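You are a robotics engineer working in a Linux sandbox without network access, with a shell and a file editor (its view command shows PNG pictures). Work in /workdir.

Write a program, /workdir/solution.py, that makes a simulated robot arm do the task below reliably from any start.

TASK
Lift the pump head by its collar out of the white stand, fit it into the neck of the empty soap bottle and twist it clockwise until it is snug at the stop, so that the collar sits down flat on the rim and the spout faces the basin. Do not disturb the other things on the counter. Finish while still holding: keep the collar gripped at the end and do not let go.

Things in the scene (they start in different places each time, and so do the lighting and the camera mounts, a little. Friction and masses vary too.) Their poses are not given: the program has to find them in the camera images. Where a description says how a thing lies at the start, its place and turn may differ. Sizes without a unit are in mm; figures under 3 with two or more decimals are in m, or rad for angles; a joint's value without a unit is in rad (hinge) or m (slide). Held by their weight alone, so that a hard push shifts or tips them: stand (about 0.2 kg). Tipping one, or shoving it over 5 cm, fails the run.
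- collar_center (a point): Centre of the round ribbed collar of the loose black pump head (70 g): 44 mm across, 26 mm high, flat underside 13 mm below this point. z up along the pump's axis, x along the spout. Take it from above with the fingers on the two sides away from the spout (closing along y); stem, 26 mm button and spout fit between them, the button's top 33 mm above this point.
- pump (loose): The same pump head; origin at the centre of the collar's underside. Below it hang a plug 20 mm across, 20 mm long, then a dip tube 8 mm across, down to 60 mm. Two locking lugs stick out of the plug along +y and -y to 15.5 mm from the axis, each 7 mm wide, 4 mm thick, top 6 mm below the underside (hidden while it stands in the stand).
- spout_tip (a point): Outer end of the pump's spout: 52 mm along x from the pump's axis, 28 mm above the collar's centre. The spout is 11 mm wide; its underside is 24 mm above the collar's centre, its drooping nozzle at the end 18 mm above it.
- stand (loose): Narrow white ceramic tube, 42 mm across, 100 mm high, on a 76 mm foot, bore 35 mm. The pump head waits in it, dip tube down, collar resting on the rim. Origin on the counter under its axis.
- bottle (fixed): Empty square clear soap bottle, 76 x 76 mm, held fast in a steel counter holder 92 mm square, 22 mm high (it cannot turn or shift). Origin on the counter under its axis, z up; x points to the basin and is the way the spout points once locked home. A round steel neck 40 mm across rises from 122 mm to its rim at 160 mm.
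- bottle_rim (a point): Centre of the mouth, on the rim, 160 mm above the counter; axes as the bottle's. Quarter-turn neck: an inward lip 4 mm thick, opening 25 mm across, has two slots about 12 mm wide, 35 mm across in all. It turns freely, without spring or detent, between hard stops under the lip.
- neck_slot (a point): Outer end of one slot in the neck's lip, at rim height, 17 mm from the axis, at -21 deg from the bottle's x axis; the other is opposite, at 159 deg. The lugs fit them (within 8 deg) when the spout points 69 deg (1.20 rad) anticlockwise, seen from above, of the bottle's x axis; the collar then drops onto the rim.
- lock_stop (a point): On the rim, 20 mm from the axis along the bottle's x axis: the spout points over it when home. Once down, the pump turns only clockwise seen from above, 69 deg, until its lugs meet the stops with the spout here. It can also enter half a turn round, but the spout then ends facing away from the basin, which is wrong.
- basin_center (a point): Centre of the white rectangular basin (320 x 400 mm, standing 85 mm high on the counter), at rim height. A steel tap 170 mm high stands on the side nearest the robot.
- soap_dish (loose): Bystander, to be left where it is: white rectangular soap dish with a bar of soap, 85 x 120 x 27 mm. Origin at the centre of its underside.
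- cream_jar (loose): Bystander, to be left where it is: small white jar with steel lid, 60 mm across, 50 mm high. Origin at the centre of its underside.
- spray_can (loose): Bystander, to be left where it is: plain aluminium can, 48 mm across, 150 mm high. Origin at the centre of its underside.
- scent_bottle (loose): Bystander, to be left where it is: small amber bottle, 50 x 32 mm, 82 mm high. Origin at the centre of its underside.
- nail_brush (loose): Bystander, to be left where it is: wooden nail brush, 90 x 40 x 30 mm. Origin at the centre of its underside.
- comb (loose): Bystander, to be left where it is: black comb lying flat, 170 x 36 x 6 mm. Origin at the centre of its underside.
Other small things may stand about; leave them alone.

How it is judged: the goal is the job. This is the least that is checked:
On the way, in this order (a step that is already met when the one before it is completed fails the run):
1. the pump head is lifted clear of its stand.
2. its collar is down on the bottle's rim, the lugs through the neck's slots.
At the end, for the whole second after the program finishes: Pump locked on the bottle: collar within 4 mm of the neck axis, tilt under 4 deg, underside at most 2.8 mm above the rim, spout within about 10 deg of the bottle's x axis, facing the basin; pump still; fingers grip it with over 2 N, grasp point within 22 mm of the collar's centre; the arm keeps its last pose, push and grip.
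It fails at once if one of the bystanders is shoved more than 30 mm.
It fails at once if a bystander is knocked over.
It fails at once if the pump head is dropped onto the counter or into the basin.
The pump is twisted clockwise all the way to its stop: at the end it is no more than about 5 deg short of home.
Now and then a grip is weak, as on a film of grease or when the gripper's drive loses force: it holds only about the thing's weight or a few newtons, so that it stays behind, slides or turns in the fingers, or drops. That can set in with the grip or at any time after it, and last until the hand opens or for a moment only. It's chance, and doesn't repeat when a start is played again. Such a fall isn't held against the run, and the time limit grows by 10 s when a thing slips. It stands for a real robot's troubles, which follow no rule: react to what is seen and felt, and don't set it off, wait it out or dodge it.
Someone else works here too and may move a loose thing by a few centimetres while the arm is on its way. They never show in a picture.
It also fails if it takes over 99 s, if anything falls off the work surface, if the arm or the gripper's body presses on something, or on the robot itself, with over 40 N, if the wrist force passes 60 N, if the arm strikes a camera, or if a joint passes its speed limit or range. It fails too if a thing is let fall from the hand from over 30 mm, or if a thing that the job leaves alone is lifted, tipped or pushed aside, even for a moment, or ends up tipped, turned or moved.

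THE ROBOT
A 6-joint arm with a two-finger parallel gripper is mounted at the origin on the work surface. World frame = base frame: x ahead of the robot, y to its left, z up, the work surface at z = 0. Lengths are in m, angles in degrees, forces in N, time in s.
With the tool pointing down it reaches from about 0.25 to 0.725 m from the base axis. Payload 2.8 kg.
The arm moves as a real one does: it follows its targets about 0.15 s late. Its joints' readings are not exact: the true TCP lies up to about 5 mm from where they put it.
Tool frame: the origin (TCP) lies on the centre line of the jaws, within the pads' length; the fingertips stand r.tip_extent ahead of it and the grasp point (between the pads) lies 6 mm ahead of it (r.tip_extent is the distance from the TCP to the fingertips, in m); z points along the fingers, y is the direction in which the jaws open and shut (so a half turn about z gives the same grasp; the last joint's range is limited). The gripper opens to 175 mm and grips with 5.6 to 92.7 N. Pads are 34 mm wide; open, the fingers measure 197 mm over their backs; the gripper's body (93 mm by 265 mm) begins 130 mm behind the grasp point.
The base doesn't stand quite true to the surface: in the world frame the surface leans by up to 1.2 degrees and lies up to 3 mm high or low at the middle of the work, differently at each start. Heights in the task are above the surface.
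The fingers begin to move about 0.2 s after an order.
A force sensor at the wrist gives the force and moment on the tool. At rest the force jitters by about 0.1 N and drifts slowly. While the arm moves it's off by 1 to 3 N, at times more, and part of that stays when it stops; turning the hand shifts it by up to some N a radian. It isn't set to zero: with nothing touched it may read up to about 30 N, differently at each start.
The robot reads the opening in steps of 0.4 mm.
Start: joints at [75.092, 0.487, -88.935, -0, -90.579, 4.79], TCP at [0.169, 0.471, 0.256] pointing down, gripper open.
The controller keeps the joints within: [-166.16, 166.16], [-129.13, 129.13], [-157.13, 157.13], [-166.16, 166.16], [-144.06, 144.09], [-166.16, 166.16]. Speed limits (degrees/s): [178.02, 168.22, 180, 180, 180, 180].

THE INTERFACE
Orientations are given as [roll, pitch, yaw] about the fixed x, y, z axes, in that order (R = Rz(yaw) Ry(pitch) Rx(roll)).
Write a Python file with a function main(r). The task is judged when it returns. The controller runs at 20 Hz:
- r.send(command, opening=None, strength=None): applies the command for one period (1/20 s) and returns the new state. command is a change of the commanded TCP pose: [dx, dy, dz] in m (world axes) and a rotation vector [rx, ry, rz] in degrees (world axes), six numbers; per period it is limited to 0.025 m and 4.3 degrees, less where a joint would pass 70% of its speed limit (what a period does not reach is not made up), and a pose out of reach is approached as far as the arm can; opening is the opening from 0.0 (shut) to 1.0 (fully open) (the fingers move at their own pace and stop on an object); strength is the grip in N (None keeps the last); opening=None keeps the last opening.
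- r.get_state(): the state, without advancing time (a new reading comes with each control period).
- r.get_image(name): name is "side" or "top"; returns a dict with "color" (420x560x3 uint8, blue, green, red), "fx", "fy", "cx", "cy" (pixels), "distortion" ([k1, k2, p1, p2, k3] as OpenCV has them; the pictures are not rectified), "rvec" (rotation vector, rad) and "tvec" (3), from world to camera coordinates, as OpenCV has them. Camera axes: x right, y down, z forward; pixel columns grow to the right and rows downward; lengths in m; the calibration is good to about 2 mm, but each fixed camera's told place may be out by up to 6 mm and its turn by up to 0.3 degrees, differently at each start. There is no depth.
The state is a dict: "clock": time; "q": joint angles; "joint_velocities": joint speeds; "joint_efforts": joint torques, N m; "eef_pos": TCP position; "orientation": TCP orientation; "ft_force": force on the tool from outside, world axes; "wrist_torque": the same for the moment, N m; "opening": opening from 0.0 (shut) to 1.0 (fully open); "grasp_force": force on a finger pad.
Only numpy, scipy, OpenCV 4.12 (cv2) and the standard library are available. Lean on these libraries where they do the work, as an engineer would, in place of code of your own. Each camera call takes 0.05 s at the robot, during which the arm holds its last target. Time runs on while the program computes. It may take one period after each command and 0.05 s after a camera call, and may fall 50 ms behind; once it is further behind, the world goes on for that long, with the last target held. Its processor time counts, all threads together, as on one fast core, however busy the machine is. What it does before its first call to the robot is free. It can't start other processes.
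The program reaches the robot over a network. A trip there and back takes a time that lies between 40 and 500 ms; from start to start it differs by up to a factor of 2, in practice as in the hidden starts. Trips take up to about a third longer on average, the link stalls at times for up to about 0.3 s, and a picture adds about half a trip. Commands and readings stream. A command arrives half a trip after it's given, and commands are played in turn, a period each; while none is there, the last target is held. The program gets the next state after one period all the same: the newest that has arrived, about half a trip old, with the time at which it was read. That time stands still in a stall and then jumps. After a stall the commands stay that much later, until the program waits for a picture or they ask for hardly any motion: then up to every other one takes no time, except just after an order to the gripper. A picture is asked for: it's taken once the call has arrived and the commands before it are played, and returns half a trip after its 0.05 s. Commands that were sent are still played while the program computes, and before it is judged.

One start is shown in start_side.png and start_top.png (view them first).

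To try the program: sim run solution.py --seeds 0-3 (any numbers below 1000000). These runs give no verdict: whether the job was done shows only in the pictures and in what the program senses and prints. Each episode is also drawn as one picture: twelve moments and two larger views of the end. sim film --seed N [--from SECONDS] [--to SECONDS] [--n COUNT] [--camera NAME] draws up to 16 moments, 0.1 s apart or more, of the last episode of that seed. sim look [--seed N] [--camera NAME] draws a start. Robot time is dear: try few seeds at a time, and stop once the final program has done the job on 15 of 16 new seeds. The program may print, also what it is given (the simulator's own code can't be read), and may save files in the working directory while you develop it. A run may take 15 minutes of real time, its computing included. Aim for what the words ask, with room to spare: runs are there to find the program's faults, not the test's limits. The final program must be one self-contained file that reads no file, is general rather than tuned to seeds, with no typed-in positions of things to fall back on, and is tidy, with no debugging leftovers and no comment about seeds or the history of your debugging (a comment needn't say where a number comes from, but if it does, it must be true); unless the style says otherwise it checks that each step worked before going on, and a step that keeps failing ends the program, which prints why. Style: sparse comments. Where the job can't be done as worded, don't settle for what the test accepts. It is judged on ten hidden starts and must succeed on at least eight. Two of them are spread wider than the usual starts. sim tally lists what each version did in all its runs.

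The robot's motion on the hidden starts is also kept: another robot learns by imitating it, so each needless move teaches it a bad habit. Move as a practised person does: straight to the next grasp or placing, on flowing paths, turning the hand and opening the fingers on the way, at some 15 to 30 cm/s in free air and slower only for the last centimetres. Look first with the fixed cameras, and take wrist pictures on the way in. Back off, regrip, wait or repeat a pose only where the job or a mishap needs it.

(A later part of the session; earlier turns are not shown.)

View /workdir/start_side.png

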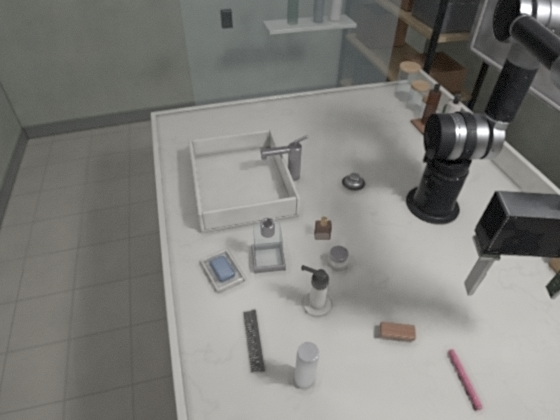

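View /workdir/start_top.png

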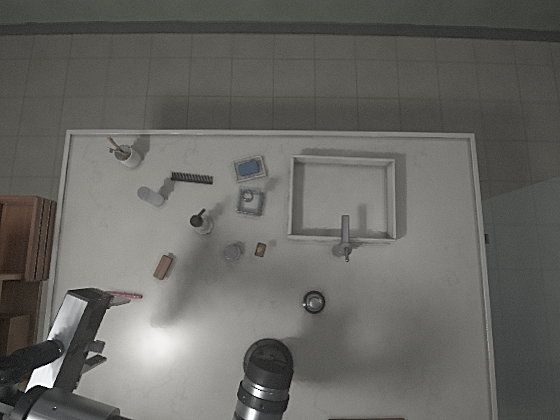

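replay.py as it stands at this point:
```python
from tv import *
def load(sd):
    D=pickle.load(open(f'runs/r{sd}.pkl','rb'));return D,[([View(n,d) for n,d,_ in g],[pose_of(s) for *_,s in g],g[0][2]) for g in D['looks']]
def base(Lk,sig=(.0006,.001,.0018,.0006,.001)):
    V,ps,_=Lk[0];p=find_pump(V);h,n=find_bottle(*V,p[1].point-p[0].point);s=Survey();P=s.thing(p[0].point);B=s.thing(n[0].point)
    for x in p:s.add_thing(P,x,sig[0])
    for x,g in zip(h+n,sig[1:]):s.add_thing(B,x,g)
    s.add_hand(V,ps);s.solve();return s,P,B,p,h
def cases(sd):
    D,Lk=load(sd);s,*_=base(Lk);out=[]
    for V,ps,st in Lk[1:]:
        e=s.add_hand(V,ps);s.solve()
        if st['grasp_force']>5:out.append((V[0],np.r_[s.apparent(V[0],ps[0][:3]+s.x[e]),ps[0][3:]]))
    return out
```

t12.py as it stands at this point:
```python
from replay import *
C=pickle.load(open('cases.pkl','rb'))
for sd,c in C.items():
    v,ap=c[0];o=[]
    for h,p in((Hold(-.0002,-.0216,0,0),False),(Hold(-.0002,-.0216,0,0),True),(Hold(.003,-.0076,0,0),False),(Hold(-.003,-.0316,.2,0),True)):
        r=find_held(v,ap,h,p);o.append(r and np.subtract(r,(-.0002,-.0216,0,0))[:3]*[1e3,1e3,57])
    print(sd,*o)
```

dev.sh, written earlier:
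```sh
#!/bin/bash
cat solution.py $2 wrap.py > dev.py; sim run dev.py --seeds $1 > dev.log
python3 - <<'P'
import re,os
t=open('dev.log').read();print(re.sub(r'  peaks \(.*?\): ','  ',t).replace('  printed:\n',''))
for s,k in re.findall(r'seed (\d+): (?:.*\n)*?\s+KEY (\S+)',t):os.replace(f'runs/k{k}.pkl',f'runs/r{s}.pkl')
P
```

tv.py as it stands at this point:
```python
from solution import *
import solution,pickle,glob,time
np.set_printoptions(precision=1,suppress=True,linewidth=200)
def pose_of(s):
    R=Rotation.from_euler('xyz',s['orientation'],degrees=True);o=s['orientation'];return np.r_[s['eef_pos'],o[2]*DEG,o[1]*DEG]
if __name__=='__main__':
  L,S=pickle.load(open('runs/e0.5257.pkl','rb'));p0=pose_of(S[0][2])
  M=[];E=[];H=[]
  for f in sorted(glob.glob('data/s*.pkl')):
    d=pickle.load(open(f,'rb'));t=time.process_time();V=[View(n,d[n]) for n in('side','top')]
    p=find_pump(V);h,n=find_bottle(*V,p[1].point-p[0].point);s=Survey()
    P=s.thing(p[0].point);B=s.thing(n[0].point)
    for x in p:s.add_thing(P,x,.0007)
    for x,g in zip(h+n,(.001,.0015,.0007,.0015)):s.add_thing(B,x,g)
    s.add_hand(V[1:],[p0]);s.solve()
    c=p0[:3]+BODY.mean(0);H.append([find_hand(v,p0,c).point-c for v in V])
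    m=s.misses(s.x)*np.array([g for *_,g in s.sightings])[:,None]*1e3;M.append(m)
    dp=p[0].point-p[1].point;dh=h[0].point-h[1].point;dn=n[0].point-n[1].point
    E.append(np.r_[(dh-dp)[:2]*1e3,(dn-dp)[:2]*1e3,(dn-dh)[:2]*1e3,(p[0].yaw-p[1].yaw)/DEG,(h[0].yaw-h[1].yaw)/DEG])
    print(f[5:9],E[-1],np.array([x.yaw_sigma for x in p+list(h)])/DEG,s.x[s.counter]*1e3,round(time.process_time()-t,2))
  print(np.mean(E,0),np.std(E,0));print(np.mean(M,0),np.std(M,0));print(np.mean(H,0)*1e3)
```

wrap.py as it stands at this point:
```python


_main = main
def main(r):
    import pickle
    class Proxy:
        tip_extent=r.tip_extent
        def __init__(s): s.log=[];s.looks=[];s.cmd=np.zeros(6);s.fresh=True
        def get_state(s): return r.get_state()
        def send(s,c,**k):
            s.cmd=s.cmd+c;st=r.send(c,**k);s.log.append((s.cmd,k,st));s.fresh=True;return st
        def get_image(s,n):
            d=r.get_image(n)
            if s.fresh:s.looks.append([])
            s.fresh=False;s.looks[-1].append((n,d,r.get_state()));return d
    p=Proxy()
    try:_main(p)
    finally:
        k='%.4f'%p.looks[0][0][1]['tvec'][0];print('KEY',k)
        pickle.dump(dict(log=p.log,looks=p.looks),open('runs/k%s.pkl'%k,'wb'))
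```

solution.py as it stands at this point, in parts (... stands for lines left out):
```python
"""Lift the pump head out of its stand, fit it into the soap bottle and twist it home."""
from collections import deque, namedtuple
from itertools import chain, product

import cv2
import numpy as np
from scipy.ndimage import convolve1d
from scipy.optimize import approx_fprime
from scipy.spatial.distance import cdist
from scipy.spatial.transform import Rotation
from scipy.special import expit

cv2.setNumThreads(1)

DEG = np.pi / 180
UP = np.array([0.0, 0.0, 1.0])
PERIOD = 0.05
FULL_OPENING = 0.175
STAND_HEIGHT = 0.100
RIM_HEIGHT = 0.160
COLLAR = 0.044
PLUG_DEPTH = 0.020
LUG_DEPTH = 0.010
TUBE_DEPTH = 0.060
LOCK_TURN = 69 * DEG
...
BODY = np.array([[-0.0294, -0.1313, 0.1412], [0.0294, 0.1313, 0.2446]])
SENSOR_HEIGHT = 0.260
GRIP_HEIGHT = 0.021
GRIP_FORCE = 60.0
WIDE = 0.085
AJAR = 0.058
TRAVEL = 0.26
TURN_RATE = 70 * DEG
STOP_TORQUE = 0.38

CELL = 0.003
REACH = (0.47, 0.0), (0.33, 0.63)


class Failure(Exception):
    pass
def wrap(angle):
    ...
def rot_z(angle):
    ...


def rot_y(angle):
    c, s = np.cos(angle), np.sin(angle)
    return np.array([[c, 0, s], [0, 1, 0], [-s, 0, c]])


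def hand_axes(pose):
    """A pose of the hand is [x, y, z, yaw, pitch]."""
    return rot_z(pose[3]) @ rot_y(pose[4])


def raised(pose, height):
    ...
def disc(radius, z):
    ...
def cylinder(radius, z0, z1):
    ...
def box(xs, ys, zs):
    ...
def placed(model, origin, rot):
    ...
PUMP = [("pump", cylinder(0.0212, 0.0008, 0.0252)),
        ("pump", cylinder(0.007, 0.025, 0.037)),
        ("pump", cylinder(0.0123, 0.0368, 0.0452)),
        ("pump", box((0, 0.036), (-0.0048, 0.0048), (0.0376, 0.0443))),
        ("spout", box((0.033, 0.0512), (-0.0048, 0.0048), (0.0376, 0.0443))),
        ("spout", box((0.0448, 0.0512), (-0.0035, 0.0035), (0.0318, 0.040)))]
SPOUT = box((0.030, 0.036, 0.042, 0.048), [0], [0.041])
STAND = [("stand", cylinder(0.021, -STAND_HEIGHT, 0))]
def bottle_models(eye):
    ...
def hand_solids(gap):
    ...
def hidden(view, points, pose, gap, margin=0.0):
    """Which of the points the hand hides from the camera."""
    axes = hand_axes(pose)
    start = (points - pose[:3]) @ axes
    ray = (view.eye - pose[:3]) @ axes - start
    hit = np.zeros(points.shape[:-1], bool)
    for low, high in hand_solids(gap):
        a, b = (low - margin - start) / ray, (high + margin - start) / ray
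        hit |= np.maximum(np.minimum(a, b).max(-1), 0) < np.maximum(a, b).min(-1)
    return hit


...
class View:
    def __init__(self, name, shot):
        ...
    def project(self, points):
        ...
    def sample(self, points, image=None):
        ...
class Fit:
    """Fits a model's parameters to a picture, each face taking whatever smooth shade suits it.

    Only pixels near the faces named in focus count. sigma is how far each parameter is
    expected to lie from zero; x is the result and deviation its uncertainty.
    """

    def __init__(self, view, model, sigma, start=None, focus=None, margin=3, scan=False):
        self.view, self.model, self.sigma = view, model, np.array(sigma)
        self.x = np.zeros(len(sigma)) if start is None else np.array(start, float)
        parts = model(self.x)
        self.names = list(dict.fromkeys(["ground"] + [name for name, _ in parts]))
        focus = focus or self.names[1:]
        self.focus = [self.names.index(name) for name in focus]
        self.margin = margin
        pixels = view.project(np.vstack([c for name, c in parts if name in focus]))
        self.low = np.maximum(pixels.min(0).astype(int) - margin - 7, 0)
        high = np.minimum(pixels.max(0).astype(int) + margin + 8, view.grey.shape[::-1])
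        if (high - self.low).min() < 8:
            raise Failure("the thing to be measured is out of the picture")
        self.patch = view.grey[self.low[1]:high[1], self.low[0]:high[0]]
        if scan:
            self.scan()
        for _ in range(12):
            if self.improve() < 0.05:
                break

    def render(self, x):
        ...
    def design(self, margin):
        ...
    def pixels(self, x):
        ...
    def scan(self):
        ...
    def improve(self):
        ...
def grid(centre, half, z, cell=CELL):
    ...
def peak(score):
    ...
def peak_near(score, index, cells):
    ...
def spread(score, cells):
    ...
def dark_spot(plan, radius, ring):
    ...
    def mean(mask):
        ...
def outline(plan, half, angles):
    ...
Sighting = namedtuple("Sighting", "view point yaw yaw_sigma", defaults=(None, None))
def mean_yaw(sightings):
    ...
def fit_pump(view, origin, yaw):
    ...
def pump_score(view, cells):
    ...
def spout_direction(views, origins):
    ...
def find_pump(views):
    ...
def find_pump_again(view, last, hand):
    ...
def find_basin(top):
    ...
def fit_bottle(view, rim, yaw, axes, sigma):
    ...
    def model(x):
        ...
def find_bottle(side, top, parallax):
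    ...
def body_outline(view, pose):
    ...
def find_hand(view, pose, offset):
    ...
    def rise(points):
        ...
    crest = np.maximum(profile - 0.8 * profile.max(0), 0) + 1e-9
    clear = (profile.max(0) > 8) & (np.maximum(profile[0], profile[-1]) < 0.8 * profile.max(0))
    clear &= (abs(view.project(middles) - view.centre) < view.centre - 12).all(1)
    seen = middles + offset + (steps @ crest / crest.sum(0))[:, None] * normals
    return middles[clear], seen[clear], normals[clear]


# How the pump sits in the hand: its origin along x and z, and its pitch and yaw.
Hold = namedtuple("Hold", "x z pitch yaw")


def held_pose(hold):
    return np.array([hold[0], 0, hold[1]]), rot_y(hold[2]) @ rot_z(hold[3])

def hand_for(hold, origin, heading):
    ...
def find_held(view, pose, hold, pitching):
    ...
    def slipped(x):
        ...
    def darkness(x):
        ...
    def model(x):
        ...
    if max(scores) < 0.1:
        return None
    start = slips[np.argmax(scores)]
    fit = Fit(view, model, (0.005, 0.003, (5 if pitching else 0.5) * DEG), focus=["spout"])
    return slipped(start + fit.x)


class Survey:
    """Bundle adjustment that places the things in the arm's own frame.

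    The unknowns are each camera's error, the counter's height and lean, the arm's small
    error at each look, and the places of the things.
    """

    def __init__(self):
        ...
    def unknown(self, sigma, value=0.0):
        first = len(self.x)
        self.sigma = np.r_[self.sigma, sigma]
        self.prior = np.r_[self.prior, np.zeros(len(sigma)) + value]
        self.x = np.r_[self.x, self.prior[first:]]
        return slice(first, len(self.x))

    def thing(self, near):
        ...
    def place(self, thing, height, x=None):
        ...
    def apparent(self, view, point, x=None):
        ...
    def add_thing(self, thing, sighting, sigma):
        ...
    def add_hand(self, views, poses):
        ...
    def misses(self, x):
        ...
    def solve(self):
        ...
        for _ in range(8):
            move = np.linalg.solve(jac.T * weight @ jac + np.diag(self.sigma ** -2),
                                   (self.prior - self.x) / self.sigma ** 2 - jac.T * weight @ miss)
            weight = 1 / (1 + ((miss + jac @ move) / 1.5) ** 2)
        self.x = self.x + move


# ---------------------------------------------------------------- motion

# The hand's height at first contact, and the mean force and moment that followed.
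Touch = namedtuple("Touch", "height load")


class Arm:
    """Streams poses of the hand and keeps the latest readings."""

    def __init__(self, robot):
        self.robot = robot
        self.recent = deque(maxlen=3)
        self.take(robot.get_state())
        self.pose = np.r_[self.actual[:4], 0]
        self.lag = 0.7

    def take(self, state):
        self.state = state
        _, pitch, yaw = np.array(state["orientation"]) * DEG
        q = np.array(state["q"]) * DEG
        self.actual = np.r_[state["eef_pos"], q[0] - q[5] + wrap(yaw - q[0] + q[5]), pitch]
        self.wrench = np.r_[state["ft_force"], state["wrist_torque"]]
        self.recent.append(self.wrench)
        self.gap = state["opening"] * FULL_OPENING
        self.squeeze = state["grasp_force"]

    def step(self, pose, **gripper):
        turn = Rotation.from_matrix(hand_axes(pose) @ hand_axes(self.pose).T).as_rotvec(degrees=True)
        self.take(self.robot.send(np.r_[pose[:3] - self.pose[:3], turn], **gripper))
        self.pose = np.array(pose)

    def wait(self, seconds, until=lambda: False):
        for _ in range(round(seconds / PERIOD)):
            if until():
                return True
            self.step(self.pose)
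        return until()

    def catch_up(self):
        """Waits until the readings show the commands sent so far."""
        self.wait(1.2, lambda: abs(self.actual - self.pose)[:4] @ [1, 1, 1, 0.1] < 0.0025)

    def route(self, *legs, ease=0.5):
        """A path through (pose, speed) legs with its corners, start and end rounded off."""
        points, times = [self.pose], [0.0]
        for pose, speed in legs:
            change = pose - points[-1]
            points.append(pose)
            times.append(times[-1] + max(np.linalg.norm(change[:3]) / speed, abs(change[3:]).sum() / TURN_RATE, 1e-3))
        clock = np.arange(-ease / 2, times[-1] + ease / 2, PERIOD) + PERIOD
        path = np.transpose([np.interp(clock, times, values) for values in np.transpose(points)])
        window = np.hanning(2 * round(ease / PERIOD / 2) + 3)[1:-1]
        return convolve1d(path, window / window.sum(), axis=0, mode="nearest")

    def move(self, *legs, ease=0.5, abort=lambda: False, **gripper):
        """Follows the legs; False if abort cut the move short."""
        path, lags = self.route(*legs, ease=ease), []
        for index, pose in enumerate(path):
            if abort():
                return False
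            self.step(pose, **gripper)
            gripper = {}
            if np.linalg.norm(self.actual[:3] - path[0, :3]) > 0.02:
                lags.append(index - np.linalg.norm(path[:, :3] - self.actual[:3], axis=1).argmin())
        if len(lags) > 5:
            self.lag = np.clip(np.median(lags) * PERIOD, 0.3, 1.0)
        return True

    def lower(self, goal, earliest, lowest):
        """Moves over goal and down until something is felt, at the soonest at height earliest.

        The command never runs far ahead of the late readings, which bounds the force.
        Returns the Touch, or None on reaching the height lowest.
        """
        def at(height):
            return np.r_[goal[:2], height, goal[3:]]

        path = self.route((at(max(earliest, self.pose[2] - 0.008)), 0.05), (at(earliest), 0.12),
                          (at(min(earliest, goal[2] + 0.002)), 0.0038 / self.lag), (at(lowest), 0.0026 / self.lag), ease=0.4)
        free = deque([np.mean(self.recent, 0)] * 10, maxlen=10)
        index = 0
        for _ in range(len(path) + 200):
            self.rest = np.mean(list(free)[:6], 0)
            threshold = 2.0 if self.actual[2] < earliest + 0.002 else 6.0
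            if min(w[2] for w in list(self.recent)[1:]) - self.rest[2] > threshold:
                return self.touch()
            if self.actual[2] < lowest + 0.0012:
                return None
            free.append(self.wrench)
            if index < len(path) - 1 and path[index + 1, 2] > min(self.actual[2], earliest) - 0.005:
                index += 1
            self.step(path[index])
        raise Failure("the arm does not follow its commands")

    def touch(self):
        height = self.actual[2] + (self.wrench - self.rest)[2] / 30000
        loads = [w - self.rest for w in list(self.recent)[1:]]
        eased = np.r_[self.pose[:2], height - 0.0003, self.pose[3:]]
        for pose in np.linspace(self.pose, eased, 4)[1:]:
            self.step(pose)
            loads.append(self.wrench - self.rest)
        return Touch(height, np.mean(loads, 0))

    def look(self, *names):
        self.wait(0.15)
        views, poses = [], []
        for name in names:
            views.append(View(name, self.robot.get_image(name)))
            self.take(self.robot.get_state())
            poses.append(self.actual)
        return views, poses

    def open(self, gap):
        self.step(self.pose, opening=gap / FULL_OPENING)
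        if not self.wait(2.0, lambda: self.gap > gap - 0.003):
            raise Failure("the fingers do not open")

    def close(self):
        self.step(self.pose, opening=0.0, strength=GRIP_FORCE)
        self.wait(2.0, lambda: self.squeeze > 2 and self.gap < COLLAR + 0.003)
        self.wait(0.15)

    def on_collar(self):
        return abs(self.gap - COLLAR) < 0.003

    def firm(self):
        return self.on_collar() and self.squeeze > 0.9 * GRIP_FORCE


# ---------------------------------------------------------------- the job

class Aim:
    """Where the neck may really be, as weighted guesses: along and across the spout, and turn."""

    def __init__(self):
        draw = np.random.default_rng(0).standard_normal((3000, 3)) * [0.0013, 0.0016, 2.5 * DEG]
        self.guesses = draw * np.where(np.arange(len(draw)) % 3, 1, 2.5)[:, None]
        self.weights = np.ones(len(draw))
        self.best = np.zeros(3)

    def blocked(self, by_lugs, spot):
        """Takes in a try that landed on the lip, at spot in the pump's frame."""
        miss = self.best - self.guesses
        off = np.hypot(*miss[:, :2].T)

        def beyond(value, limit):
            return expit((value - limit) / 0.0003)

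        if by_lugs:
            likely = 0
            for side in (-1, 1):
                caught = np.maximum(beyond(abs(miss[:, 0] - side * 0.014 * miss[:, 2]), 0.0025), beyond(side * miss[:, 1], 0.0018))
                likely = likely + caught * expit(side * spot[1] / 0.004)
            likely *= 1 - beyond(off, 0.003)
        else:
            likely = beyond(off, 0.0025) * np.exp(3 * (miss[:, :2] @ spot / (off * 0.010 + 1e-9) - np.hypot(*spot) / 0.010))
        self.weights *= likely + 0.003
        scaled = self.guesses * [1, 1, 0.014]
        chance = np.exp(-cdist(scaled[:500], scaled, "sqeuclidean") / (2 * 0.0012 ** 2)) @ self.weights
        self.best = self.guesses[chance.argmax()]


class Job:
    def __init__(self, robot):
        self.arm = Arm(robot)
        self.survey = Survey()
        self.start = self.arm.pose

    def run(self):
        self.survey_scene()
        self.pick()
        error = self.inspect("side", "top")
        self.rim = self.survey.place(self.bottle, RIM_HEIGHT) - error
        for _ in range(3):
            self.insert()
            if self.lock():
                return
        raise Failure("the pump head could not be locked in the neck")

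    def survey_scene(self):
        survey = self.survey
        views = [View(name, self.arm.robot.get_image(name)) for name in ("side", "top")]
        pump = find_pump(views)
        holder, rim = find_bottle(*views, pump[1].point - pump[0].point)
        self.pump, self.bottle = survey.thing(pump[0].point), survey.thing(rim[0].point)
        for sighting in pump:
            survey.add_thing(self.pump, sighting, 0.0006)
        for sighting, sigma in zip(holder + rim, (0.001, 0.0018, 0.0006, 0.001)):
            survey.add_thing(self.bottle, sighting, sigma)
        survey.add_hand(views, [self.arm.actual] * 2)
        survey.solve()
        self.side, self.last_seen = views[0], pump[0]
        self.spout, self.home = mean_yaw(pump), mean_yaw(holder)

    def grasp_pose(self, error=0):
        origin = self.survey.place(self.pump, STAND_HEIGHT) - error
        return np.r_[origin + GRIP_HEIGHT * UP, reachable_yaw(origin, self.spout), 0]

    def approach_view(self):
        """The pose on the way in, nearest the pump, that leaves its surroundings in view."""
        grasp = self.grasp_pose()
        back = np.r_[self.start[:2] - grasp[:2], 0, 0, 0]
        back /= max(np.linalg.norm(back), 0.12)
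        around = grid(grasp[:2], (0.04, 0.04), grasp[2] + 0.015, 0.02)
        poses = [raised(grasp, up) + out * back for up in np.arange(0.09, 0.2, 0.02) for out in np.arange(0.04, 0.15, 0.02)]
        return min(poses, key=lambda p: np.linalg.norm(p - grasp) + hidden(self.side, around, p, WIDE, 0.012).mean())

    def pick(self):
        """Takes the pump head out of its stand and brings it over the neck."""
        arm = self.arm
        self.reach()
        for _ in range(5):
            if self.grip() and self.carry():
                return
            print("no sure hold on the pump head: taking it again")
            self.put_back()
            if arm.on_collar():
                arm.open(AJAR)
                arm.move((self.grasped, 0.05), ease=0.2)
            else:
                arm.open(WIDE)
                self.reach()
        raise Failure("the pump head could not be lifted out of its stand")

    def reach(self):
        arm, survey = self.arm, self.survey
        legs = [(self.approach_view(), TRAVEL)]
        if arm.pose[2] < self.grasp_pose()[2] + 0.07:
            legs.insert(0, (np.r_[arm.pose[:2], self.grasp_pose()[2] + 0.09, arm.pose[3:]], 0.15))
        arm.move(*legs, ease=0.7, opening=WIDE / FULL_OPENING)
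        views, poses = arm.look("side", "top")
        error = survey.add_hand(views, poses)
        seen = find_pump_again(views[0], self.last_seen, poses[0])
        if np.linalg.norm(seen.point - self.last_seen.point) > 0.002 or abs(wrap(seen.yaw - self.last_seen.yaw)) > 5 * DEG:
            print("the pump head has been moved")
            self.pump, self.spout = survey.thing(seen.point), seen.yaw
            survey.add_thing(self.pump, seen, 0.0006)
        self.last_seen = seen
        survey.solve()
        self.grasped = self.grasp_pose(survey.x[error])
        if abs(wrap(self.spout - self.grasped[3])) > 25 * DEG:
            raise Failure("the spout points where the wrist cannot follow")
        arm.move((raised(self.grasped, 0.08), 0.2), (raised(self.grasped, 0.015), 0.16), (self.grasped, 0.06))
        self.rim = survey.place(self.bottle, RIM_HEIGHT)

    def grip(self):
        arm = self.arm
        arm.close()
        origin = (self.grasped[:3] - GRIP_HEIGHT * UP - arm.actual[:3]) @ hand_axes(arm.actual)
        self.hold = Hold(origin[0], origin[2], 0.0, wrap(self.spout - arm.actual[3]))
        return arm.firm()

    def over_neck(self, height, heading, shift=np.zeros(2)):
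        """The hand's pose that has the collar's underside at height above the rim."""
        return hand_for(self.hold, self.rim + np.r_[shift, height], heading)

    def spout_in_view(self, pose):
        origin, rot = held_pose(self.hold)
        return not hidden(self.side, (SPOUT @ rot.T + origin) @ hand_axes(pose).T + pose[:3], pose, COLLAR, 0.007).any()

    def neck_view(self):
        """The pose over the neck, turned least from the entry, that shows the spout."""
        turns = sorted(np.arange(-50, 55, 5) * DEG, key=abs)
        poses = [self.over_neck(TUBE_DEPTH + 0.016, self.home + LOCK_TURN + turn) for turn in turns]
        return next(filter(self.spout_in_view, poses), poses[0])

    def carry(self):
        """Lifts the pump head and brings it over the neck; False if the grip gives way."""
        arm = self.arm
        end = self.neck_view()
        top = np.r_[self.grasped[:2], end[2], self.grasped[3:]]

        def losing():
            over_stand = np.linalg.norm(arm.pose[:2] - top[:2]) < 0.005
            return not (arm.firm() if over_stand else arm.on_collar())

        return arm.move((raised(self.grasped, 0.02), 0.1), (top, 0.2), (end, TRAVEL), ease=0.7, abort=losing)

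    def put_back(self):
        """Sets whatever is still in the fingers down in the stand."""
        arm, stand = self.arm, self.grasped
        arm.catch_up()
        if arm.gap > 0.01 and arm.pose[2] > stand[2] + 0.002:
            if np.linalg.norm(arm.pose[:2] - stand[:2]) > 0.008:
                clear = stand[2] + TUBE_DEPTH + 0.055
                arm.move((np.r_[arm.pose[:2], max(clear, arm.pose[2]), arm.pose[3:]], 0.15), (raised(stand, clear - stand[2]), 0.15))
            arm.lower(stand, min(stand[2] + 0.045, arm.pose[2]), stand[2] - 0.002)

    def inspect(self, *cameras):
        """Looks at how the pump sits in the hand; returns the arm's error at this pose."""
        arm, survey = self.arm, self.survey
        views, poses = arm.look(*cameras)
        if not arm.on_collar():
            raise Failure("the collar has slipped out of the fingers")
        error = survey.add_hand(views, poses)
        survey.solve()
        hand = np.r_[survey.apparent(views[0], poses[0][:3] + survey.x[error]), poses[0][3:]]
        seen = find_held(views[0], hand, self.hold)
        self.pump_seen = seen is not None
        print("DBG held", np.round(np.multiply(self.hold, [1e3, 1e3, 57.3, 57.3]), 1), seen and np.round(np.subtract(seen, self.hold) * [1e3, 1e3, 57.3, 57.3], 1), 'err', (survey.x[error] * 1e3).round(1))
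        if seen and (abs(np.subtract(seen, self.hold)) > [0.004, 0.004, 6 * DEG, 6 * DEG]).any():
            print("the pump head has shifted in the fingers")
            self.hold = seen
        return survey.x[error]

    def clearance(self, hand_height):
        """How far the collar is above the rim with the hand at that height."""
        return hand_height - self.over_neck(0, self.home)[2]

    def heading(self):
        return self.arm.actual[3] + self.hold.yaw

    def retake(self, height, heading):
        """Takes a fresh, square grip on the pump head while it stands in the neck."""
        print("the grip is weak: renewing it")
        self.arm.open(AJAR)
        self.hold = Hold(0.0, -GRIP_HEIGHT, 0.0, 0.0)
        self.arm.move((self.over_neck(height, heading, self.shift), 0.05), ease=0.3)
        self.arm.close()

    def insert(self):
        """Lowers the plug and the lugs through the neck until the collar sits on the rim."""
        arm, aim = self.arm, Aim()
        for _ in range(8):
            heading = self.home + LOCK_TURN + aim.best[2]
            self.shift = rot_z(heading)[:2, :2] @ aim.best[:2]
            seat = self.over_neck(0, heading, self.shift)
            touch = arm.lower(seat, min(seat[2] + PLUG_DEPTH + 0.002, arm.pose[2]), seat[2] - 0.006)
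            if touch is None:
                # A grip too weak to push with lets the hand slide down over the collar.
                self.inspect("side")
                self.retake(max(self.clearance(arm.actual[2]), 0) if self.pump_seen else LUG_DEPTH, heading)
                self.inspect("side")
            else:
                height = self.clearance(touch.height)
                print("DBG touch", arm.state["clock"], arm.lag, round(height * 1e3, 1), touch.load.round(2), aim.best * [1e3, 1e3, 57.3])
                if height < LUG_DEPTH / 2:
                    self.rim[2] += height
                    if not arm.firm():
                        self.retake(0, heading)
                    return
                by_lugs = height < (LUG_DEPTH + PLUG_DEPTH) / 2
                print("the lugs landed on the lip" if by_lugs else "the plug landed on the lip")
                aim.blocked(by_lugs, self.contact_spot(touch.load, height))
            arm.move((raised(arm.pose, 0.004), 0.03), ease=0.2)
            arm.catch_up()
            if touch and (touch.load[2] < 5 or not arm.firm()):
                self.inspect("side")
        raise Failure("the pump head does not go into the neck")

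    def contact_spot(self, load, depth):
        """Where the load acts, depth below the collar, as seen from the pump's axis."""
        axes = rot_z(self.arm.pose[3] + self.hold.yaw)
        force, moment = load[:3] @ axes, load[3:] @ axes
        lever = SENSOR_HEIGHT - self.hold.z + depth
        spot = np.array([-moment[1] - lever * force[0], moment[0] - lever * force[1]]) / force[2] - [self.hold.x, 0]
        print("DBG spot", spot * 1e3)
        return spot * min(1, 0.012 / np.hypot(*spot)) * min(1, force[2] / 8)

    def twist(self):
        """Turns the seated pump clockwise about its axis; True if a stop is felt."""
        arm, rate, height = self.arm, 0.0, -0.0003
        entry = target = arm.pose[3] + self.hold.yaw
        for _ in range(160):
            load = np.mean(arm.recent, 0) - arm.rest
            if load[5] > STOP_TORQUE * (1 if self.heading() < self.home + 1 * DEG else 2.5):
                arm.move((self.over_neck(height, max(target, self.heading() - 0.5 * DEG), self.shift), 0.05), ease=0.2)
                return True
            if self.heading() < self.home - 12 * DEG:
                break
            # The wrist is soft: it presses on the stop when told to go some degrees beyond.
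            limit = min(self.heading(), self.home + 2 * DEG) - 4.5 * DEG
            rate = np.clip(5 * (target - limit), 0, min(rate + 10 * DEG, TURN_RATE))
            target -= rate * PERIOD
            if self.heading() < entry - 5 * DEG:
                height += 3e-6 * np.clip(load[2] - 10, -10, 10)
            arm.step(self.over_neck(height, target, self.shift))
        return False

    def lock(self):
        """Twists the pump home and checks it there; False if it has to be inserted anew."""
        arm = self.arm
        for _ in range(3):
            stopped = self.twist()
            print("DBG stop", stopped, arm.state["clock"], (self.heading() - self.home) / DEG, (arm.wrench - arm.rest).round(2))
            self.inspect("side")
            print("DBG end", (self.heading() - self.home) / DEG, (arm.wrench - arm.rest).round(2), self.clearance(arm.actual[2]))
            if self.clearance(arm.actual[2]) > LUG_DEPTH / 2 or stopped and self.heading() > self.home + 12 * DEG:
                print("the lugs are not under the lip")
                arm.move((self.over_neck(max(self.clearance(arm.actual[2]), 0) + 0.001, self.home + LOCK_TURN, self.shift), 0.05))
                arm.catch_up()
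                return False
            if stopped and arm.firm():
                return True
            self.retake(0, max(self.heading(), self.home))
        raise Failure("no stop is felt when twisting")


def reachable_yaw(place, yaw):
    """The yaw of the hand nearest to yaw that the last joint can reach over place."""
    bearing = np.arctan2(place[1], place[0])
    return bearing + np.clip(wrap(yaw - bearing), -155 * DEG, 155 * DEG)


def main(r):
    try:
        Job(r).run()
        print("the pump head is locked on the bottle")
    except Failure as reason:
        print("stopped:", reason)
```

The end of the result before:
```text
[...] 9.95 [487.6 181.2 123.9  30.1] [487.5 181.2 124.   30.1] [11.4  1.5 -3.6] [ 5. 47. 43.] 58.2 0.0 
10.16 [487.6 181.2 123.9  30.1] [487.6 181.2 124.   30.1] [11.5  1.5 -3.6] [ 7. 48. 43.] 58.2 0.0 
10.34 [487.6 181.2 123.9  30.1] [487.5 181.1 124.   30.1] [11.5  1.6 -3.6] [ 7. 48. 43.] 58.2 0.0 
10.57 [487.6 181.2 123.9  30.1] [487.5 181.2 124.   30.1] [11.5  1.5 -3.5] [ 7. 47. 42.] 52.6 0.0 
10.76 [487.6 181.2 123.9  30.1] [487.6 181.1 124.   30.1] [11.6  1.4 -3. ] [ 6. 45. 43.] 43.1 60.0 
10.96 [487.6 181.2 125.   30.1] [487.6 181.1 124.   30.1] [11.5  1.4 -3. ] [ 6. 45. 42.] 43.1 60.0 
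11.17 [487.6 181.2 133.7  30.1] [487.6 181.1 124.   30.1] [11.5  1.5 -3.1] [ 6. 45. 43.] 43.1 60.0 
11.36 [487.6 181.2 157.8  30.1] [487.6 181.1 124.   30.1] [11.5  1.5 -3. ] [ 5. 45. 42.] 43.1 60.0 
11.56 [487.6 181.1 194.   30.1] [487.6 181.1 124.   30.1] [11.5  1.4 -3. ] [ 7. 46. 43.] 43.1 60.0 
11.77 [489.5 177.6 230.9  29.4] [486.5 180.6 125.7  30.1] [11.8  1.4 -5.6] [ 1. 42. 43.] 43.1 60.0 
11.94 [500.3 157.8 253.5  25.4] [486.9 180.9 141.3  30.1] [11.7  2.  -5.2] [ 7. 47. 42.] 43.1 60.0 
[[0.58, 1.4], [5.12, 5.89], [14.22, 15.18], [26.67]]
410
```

```bash
cd /workdir; python3 - <<'E'
s=open('solution.py').read()
def rep(a,b):
    global s
    assert a in s,a
    s=s.replace(a,b)
def cut(a,b,new):
    global s
    i=s.index(a);j=s.index(b,i) if b else len(s);s=s[:i]+new+s[j:]
rep("import chain, product","import product")
cut("def rot_y","# -------",'''def at_height(pose, z):
    """A pose of the hand is [x, y, z, yaw], with the fingers pointing down."""
    return np.r_[pose[:2], z, pose[3]]


def raised(pose, height):
    return at_height(pose, pose[2] + height)


''')
s=s.replace("hand_axes(pose)","rot_z(pose[3])")
cut("# How the pump sits","class Survey",'''# How the pump sits in the hand: its origin along x and z, and its yaw.
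Hold = namedtuple("Hold", "x z yaw")


def held(points, hold, pose):
    """Points of the pump, in the world, when a hand at pose holds it so."""
    return (points @ rot_z(hold.yaw).T + [hold.x, 0, hold.z]) @ rot_z(pose[3]).T + pose[:3]


def find_slip(view, pose, hold):
    """How far the pump has slid along x and z in a hand that appears at pose.

    It is judged by the spout, seen from the side; None if that cannot be made out.
    """
    axes = rot_z(pose[3])
    *fingers, body = [box(*solid.T) @ axes.T + pose[:3] for solid in hand_solids(COLLAR)]
    far, near = fingers if (view.eye - pose[:3]) @ axes[:, 1] > 0 else fingers[::-1]

    def darkness(slide):
        spout = held(SPOUT, hold, raised(pose, slide))
        shade = view.sample(spout + np.array([0, 0.014, -0.014])[:, None, None] * UP)
        return np.median(shade[1:].min(0) - shade[0]) * (1 - 10 * abs(slide))

    slide = max(np.arange(-0.020, 0.025, 0.002), key=darkness)
    if darkness(slide) < 0.1:
        return None

    def model(x):
        slid = Hold(hold.x + x[0], hold.z + slide + x[1], hold.yaw)
        return [("far", far), *((name, held(c, slid, pose)) for name, c in PUMP), ("near", near), ("body", body)]

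    return Fit(view, model, (0.005, 0.003), focus=["spout"]).x + [0, slide]


''')
rep("def __init__(self, view, model, sigma, start=None, focus=None, margin=3, scan=False):","def __init__(self, view, model, sigma, focus=None, margin=3, scan=False):")
rep("np.zeros(len(sigma)) if start is None else np.array(start, float)","np.zeros(len(sigma))")
rep("self.hold" ,"self.hold")
cut("# ---------------------------------------------------------------- motion",None,'''# ---------------------------------------------------------------- motion

class Arm:
    """Streams poses of the hand and keeps the latest readings, which come lag seconds late."""

    def __init__(self, robot):
        self.robot = robot
        self.wrenches = []
        self.take(robot.get_state())
        self.pose = self.actual
        self.rest = self.wrenches[0]
        self.lag = 0.7

    def take(self, state):
        q = np.array(state["q"]) * DEG
        turns = q[0] - q[5]
        self.actual = np.r_[state["eef_pos"], turns + wrap(state["orientation"][2] * DEG - turns)]
        self.wrenches.append(np.r_[state["ft_force"], state["wrist_torque"]])
        self.gap = state["opening"] * FULL_OPENING
        self.squeeze = state["grasp_force"]

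    def loads(self, count):
        """The latest forces and moments, less what the sensor read before contact."""
        return np.array(self.wrenches[-count:]) - self.rest

    def step(self, pose, **gripper):
        change = pose - self.pose
        self.take(self.robot.send([*change[:3], 0.0, 0.0, change[3] / DEG], **gripper))
        self.pose = pose

    def wait(self, seconds, until=lambda: False):
        for _ in range(round(seconds / PERIOD)):
            if until():
                return True
            self.step(self.pose)
        return until()

    def catch_up(self):
        self.wait(self.lag + 0.1)

    def route(self, *legs, ease):
        """A path through (pose, speed) legs, with its corners, start and end rounded over ease seconds."""
        points, times = [self.pose], [0.0]
        for pose, speed in legs:
            change = pose - points[-1]
            points.append(pose)
            times.append(times[-1] + max(np.linalg.norm(change[:3]) / speed, abs(change[3]) / TURN_RATE, 1e-3))
        clock = np.arange(-ease / 2, times[-1] + ease / 2, PERIOD) + PERIOD
        path = np.transpose([np.interp(clock, times, values) for values in np.transpose(points)])
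        window = np.hanning(2 * round(ease / PERIOD / 2) + 3)[1:-1]
        return convolve1d(path, window / window.sum(), axis=0, mode="nearest")

    def move(self, *legs, ease=0.5, abort=lambda: False, **gripper):
        """Follows the legs; False if abort cut the move short."""
        path, lags = self.route(*legs, ease=ease), []
        for index, pose in enumerate(path):
            if abort():
                return False
            self.step(pose, **gripper)
            gripper = {}
            if np.linalg.norm(self.actual[:3] - path[0, :3]) > 0.02:
                lags.append(index - np.linalg.norm(path[:, :3] - self.actual[:3], axis=1).argmin())
        if len(lags) > 5:
            self.lag = np.clip(np.median(lags) * PERIOD, 0.3, 1.0)
        return True

    def lower(self, goal, earliest, lowest):
        """Moves over goal and down until something is felt, which may be from height earliest on.

        From there the command never runs far ahead of the readings, which bounds the force.
        Returns the height of the contact, or None on reaching the height lowest.
        """
        earliest = min(earliest, self.pose[2])
        path = self.route((at_height(goal, max(earliest, self.pose[2] - 0.008)), 0.05),
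                          (at_height(goal, earliest), 0.12),
                          (at_height(goal, min(earliest, goal[2] + 0.002)), 0.0038 / self.lag),
                          (at_height(goal, lowest), 0.0026 / self.lag), ease=0.4)
        first, index = len(self.wrenches) - 2, 0
        for _ in range(len(path) + 100):
            self.rest = np.median(self.wrenches[first:][-24:], 0)
            push = self.loads(2)[:, 2]
            if push.min() > (2.0 if self.actual[2] < earliest + 0.002 else 6.0):
                height = self.actual[2]
                self.move((at_height(self.pose, height), 0.05), ease=0.1)
                return height
            if self.actual[2] < lowest + 0.0012:
                return None
            if index < len(path) - 1 and path[index + 1, 2] > min(self.actual[2], earliest) - 0.005:
                index += 1
            self.step(path[index])
        raise Failure("the hand is stuck on its way down")

    def look(self, *names):
        """Pictures from the named cameras, and the hand's pose in each."""
        self.wait(0.15)
        views, poses = [], []
        for name in names:
            views.append(View(name, self.robot.get_image(name)))
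            self.take(self.robot.get_state())
            poses.append(self.actual)
        return views, poses

    def open(self, gap):
        self.step(self.pose, opening=gap / FULL_OPENING)
        if not self.wait(2.5, lambda: self.gap > gap - 0.008):
            raise Failure("the fingers do not open")

    def close(self):
        self.step(self.pose, opening=0.0, strength=GRIP_FORCE)
        self.wait(2.0, lambda: self.squeeze > 1 and self.gap < COLLAR + 0.003 or self.gap < 0.005)
        self.wait(0.2)

    def on_collar(self):
        return abs(self.gap - COLLAR) < 0.003

    def firm(self):
        return self.on_collar() and self.squeeze > 0.85 * GRIP_FORCE


# ---------------------------------------------------------------- the job

class Aim:
    """Where the neck may really be, as weighted guesses: along and across the spout, and turn."""

    def __init__(self):
        draw = np.random.default_rng(0).standard_normal((3000, 3)) * [0.0011, 0.0018, 2 * DEG]
        self.guesses = draw * np.where(np.arange(len(draw)) % 4, 1, 2.5)[:, None]
        self.weights = np.ones(len(draw))
        self.best = np.zeros(3)

    def blocked(self, by_lugs, spot):
        """Takes in a try that landed on the lip, at spot in the pump's frame (None if unknown)."""
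        miss = self.best - self.guesses
        off = np.hypot(*miss[:, :2].T) + 1e-9

        def beyond(value, limit):
            return expit((value - limit) / 0.0003)

        def felt_at(x, y):
            return 1 if spot is None else np.exp(-((x - spot[0]) ** 2 + (y - spot[1]) ** 2) / (2 * 0.006 ** 2))

        if by_lugs:
            likely = 0
            for side in (-1, 1):
                sideways = miss[:, 0] - side * 0.014 * miss[:, 2]
                likely += beyond(abs(sideways), 0.0025) * felt_at(0.0035 * np.sign(sideways), side * 0.013)
                likely += beyond(side * miss[:, 1], 0.0018) * felt_at(0, side * 0.0155)
            likely *= 1 - beyond(off, 0.003)
        else:
            likely = beyond(off, 0.0025) * felt_at(*(0.010 * miss[:, :2].T / off))
        scaled = self.guesses * [1, 1, 0.014]
        tried = cdist(scaled, [self.best * [1, 1, 0.014]])[:, 0]
        self.weights *= likely + 0.01 * beyond(tried, 0.002)
        chance = np.exp(-cdist(scaled[:500], scaled, "sqeuclidean") / (2 * 0.0012 ** 2)) @ self.weights
        self.best = self.guesses[chance.argmax()]


class Job:
    def __init__(self, robot):
        self.arm = Arm(robot)
        self.survey = Survey()
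        self.start = self.arm.pose
        self.shift = np.zeros(3)
        self.slipped = False

    def run(self):
        self.survey_scene()
        self.pick()
        error = self.inspect("side", "top")
        self.rim = self.survey.place(self.bottle, RIM_HEIGHT) - error
        for _ in range(2):
            self.insert()
            if self.lock():
                return
            print("no stop is felt at home: inserting the pump head anew")
            self.unlock()
        raise Failure("the pump head could not be locked in the neck")

    def survey_scene(self):
        survey = self.survey
        views = [View(name, self.arm.robot.get_image(name)) for name in ("side", "top")]
        pump = find_pump(views)
        holder, rim = find_bottle(*views, pump[1].point - pump[0].point)
        self.pump, self.bottle = survey.thing(pump[0].point), survey.thing(rim[0].point)
        for sighting in pump:
            survey.add_thing(self.pump, sighting, 0.0006)
        for sighting, sigma in zip(holder + rim, (0.0015, 0.003, 0.0006, 0.0008)):
            survey.add_thing(self.bottle, sighting, sigma)
        survey.add_hand(views, [self.start] * 2)
        survey.solve()
        self.side, self.last_seen = views[0], pump[0]
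        self.spout, self.home = mean_yaw(pump), mean_yaw(holder)

    def pick(self):
        """Takes the pump head out of its stand and brings it over the neck."""
        arm = self.arm
        self.reach()
        for _ in range(5):
            if self.grip() and self.carry():
                return
            print("no sure hold on the pump head: taking it again")
            self.put_back()
            if arm.on_collar():
                arm.open(AJAR)
                arm.move((self.grasp, 0.05), ease=0.2)
            else:
                arm.open(WIDE)
                self.reach()
        raise Failure("the pump head could not be lifted out of its stand")

    def grasp_pose(self, error=0):
        origin = self.survey.place(self.pump, STAND_HEIGHT) - error
        bearing = np.arctan2(origin[1], origin[0])
        yaw = bearing + np.clip(wrap(self.spout - bearing), -WRIST_RANGE, WRIST_RANGE)
        if abs(wrap(self.spout - yaw)) > 25 * DEG:
            raise Failure("the spout points where the wrist cannot follow")
        return np.r_[origin + GRIP_HEIGHT * UP, yaw]

    def stand_view(self):
        """The pose on the way in, nearest the pump, that leaves its surroundings in view."""
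        grasp = self.grasp_pose()
        back = np.r_[self.start[:2] - grasp[:2], 0, 0]
        back /= max(np.linalg.norm(back), 0.12)
        around = grid(grasp[:2], (0.04, 0.04), grasp[2] + 0.015, 0.02)
        poses = [raised(grasp, up) + out * back for up in np.arange(0.09, 0.2, 0.02) for out in np.arange(0.04, 0.15, 0.02)]
        return min(poses, key=lambda p: np.linalg.norm(p - grasp) + hidden(self.side, around, p, WIDE, 0.012).mean())

    def reach(self):
        """Brings the open fingers around the collar, with a look at hand and pump on the way."""
        arm, survey = self.arm, self.survey
        clear = at_height(arm.pose, max(arm.pose[2], self.grasp_pose()[2] + 0.09))
        arm.move((clear, 0.15), (self.stand_view(), TRAVEL), ease=0.7, opening=WIDE / FULL_OPENING)
        views, poses = arm.look("side", "top")
        error = survey.add_hand(views, poses)
        seen = find_pump_again(views[0], self.last_seen, poses[0])
        if np.linalg.norm(seen.point - self.last_seen.point) > 0.0025 or abs(wrap(seen.yaw - self.last_seen.yaw)) > 5 * DEG:
            print("the pump head has been moved")
            self.pump, self.spout = survey.thing(seen.point), seen.yaw
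            survey.add_thing(self.pump, seen, 0.0006)
        self.last_seen = seen
        survey.solve()
        self.rim = survey.place(self.bottle, RIM_HEIGHT)
        self.grasp = self.grasp_pose(survey.x[error])
        arm.move((raised(self.grasp, 0.08), 0.2), (raised(self.grasp, 0.015), 0.16), (self.grasp, 0.06))

    def grip(self):
        arm = self.arm
        arm.close()
        origin = (raised(self.grasp, -GRIP_HEIGHT) - arm.actual)[:3] @ rot_z(arm.actual[3])
        self.hold = Hold(origin[0], origin[2], wrap(self.spout - arm.actual[3]))
        return arm.firm()

    def over_neck(self, height, heading):
        """The hand's pose that has the collar height above the rim and the spout along heading."""
        yaw = heading - self.hold.yaw
        return np.r_[self.rim + self.shift + height * UP - rot_z(yaw) @ [self.hold.x, 0, self.hold.z], yaw]

    def neck_view(self):
        """The pose over the neck, turned least from the entry, that shows the spout."""
        turns = sorted(np.arange(-50, 55, 5) * DEG, key=abs)
        poses = [self.over_neck(TUBE_DEPTH + 0.016, self.home + LOCK_TURN + turn) for turn in turns]
        return next((p for p in poses if not hidden(self.side, held(SPOUT, self.hold, p), p, COLLAR, 0.007).any()), poses[0])

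    def carry(self):
        """Lifts the pump head and brings it over the neck; False if it has to be taken again."""
        arm = self.arm
        end = self.neck_view()

        def losing():
            over_stand = np.linalg.norm(arm.pose[:2] - self.grasp[:2]) < 0.005
            self.slipped |= not over_stand and not arm.firm()
            return not (arm.firm() if over_stand else arm.on_collar())

        return arm.move((raised(self.grasp, 0.02), 0.1), (at_height(self.grasp, end[2]), 0.2), (end, TRAVEL),
                        ease=0.7, abort=losing)

    def put_back(self):
        """Sets whatever is still in the fingers down in the stand; it may hang by its button."""
        arm, droop = self.arm, 0.045
        if arm.pose[2] < self.grasp[2] + 0.002:
            return
        arm.catch_up()
        if arm.gap < 0.01:
            return
        if np.linalg.norm(arm.pose[:2] - self.grasp[:2]) > 0.008:
            clear = max(arm.pose[2], self.grasp[2] + TUBE_DEPTH + droop + 0.03)
            arm.move((at_height(arm.pose, clear), 0.15), (at_height(self.grasp, clear), 0.15))
        arm.lower(self.grasp, self.grasp[2] + droop, self.grasp[2] - 0.002)

    def inspect(self, *cameras):
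        """Looks at how the pump sits in the hand; returns the arm's error at this pose."""
        arm, survey = self.arm, self.survey
        views, poses = arm.look(*cameras)
        if not arm.on_collar():
            raise Failure("the collar has slipped out of the fingers")
        error = survey.add_hand(views, poses)
        survey.solve()
        hand = np.r_[survey.apparent(views[0], poses[0][:3] + survey.x[error]), poses[0][3]]
        slip = find_slip(views[0], hand, self.hold)
        self.slipped |= not arm.firm()
        if slip is not None and abs(slip).max() > (0.002 if self.slipped else 0.005):
            print("the pump head has slid in the fingers")
            self.hold = Hold(self.hold.x + slip[0], self.hold.z + slip[1], self.hold.yaw)
            self.slipped = True
        return survey.x[error]

    def clearance(self, hand_height):
        """How far the collar is above the rim with the hand at that height."""
        return hand_height - self.over_neck(0, self.home)[2]

    def heading(self):
        return self.arm.actual[3] + self.hold.yaw

    def retake(self, height, heading):
        """Takes a fresh, square grip on the pump head while it stands in the neck."""
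        print("renewing the grip")
        self.hold = Hold(0.0, -GRIP_HEIGHT, 0.0)
        for _ in range(3):
            self.arm.open(AJAR)
            self.arm.move((self.over_neck(height, heading), 0.05), ease=0.3)
            self.arm.close()
            if self.arm.firm():
                self.slipped = False
                return
        raise Failure("the pump head could not be gripped in the neck")

    def insert(self):
        """Lowers the plug and the lugs through the neck until the collar sits on the rim."""
        arm, aim = self.arm, Aim()
        for attempt in range(10):
            heading = self.home + LOCK_TURN + aim.best[2]
            self.shift = rot_z(heading) @ [*aim.best[:2], 0]
            seat = self.over_neck(0, heading)
            touch = arm.lower(seat, seat[2] + PLUG_DEPTH + (0.004 if self.slipped else 0.002), seat[2] - 0.006)
            self.slipped |= touch is None or not arm.firm()
            if touch is not None and not self.slipped and self.clearance(touch) < LUG_DEPTH / 2:
                self.rim[2] += self.clearance(touch)
                return
            spot = None
            if self.slipped:
                height = self.settle(heading)
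            else:
                height = self.clearance(touch)
                spot = self.back_off(height)
                if spot is None or attempt:
                    self.inspect("side")
            if height < LUG_DEPTH / 2:
                return
            by_lugs = height < (LUG_DEPTH + PLUG_DEPTH) / 2
            print("the lugs landed on the lip" if by_lugs else "the plug landed on the lip")
            aim.blocked(by_lugs, spot)
        raise Failure("the pump head does not go into the neck")

    def settle(self, heading):
        """After a slip: grips anew where the pump stands, and feels how far above the rim that is."""
        arm = self.arm
        self.inspect("side")
        height = np.clip(self.clearance(arm.actual[2]), 0, PLUG_DEPTH)
        self.retake(height, heading)
        self.slipped = True
        self.inspect("side")
        self.slipped = False
        height = self.clearance(arm.actual[2])
        if height < LUG_DEPTH / 2:
            self.rim[2] += height
        else:
            arm.move((raised(arm.pose, 0.004), 0.03), ease=0.2)
        return height

    def back_off(self, depth):
        """Lifts off the lip; returns where it was touched, from the pump's axis, if that was felt clearly."""
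        arm = self.arm
        first = len(arm.wrenches) - 4
        arm.move((raised(arm.pose, 0.004), 0.03), ease=0.2)
        arm.catch_up()
        arm.wait(1.0, lambda: arm.loads(3)[:, 2].max() < 1.0)
        loads = np.array(arm.wrenches[first:]) - (arm.rest + np.mean(arm.wrenches[-3:], 0)) / 2
        load = loads[loads[:, 2] >= 0.5 * loads[:, 2].max()].mean(0)
        if load[2] < 6:
            return None
        force, moment = load.reshape(2, 3) @ rot_z(arm.pose[3])
        lever = SENSOR_HEIGHT - self.hold.z + depth
        spot = np.array([-moment[1] - lever * force[0], moment[0] - lever * force[1]]) / force[2] - [self.hold.x, 0]
        spot = spot @ rot_z(self.hold.yaw)[:2, :2]
        return spot * min(1, 0.016 / np.hypot(*spot))

    def twist(self, earliest):
        """Turns the seated pump clockwise until the stop is felt, from heading earliest on.

        Returns the heading of the stop, or None if there is none.
        """
        arm, rate, height = self.arm, 0.0, 0.0
        first = target = arm.pose[3] + self.hold.yaw
        for _ in range(200):
            load = arm.loads(3).mean(0)
            if load[5] > STOP_TORQUE * (1 if self.heading() < earliest else 2.5):
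                stop = self.heading()
                arm.move((self.over_neck(height, max(target, stop - 0.5 * DEG)), 0.05), ease=0.2)
                return stop
            if self.heading() < self.home - (20 * DEG if arm.firm() else 0) or not arm.on_collar():
                break
            # The wrist is soft: it presses on the stop when told to go some degrees beyond.
            limit = min(self.heading(), earliest) - 4.5 * DEG
            rate = np.clip(5 * (target - limit), 0, min(rate + 10 * DEG, TURN_RATE))
            target -= rate * PERIOD
            if self.heading() < first - 2 * DEG:
                height = np.clip(height + 3e-6 * np.clip(load[2] - 10, -10, 10), -0.001, 0.001)
            arm.step(self.over_neck(height, target))
        return None

    def lock(self):
        """Twists the pump home and checks that it stays snug there; False if it will not go."""
        arm, earliest, renewed = self.arm, self.home + 1 * DEG, False
        for _ in range(4):
            stop = self.twist(earliest)
            arm.catch_up()
            if stop is not None and arm.firm():
                if stop > self.home + (25 if renewed else 10) * DEG:
                    return False
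                if arm.loads(3)[:, 5].mean() > STOP_TORQUE / 2:
                    return True
            elif renewed and arm.firm():
                return False
            else:
                # The pump may lag behind the hand until a finger meets its spout, so the hand turns back.
                self.retake(0, self.home + 12 * DEG)
                renewed = True
            earliest = self.heading() + 1 * DEG
        return False

    def unlock(self):
        self.arm.move((at_height(self.over_neck(0, self.home + LOCK_TURN), self.arm.pose[2] + 0.001), 0.05))
        self.slipped = True
        self.inspect("side")


def main(r):
    try:
        Job(r).run()
        print("the pump head is locked on the bottle")
    except Failure as reason:
        print("stopped:", reason)
''')
rep("import deque, namedtuple","import namedtuple")
rep("from scipy.spatial.transform import Rotation\n","")
rep("TURN_RATE = 70 * DEG\n","TURN_RATE = 70 * DEG\nWRIST_RANGE = 155 * DEG\n")
open('solution.py','w').write(s)
s=open('tv.py').read().replace(",o[1]*DEG]","]");open('tv.py','w').write(s)
s=open('wrap.py').read()
s=s.replace("def main(r):\n    import pickle","""FAULT = globals().get('FAULT', {})
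def _trace(obj,name,fmt):
    f=getattr(obj,name) if not isinstance(obj,dict) else obj[name]
    def g(*a,**k):
        o=f(*a,**k);print(' .',name,fmt(a,o));return o
    if isinstance(obj,dict):obj[name]=g
    else:setattr(obj,name,g)
np.set_printoptions(precision=2,suppress=True)
_J=[]
_trace(globals(),'find_slip',lambda a,o:o is not None and o*1e3)
_trace(globals(),'find_pump_again',lambda a,o:((o.point-a[1].point)[:2]*1e3,round(float(o.yaw-a[1].yaw)/DEG,1)))
_trace(Arm,'lower',lambda a,o:(a[0].robot.log[-1][2]['clock'],float(a[0].lag),o and round(float(o-a[1][2])*1e3,1),_J[0].shift*1e3))
_trace(Job,'back_off',lambda a,o:o is not None and o*1e3)
_trace(Job,'settle',lambda a,o:o*1e3)
_trace(Job,'twist',lambda a,o:(a[0].arm.robot.log[-1][2]['clock'],o and round(float(o-a[0].home)/DEG,1)))
_trace(Job,'lock',lambda a,o:(o,round(float(a[0].heading()-a[0].home)/DEG,1),a[0].arm.loads(3).mean(0)))
_init=Job.__init__
def _i(s,r):_J.append(s);_init(s,r)
Job.__init__=_i
def main(r):
    import pickle""")
s=s.replace("            s.cmd=s.cmd+c;","            if 'hook' in FAULT:k=FAULT['hook'](s,k)\n            s.cmd=s.cmd+c;")
s=s.replace("    try:_main(p)\n","    try:_main(p);print(' . end',r.get_state()['clock']);p.fresh=True;p.get_image('side')\n")
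open('wrap.py','w').write(s)
E
cat > t12.py <<'E'
from replay import *
C=pickle.load(open('cases.pkl','rb'))
for sd,c in C.items():
    v,ap=c[0];o=[]
    for dx,dz in((0,0),(.003,.014),(-.003,-.01),(0,-.02)):
        r=find_slip(v,ap[:4],Hold(-.0002+dx,-.0216+dz,0));o.append(r is not None and (r+[dx,dz])*1e3)
    D,Lk=load(sd);p=find_pump(Lk[0][0]);a=find_pump_again(Lk[1][0][0],p[0],Lk[1][1][0])
    print(sd,*o,'again',(a.point-p[0].point)*1e3,round((a.yaw-p[0].yaw)/DEG,1))
E
OPENBLAS_NUM_THREADS=1 python3 t12.py && ./dev.sh 11-13 | grep -v drawn
```

```text
Traceback (most recent call last):
  File "/workdir/t12.py", line 7, in <module>
    D,Lk=load(sd);p=find_pump(Lk[0][0]);a=find_pump_again(Lk[1][0][0],p[0],Lk[1][1][0])
         ~~~~^^^^
  File "/workdir/replay.py", line 3, in load
    D=pickle.load(open(f'runs/r{sd}.pkl','rb'));return D,[([View(n,d) for n,d,_ in g],[pose_of(s) for *_,s in g],g[0][2]) for g in D['looks']]
                                                                                       ~~~~~~~^^^
  File "/workdir/tv.py", line 5, in pose_of
    R=Rotation.from_euler('xyz',s['orientation'],degrees=True);o=s['orientation'];return np.r_[s['eef_pos'],o[2]*DEG]
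      ^^^^^^^^
NameError: name 'Rotation' is not defined. Did you mean: 'solution'?
```

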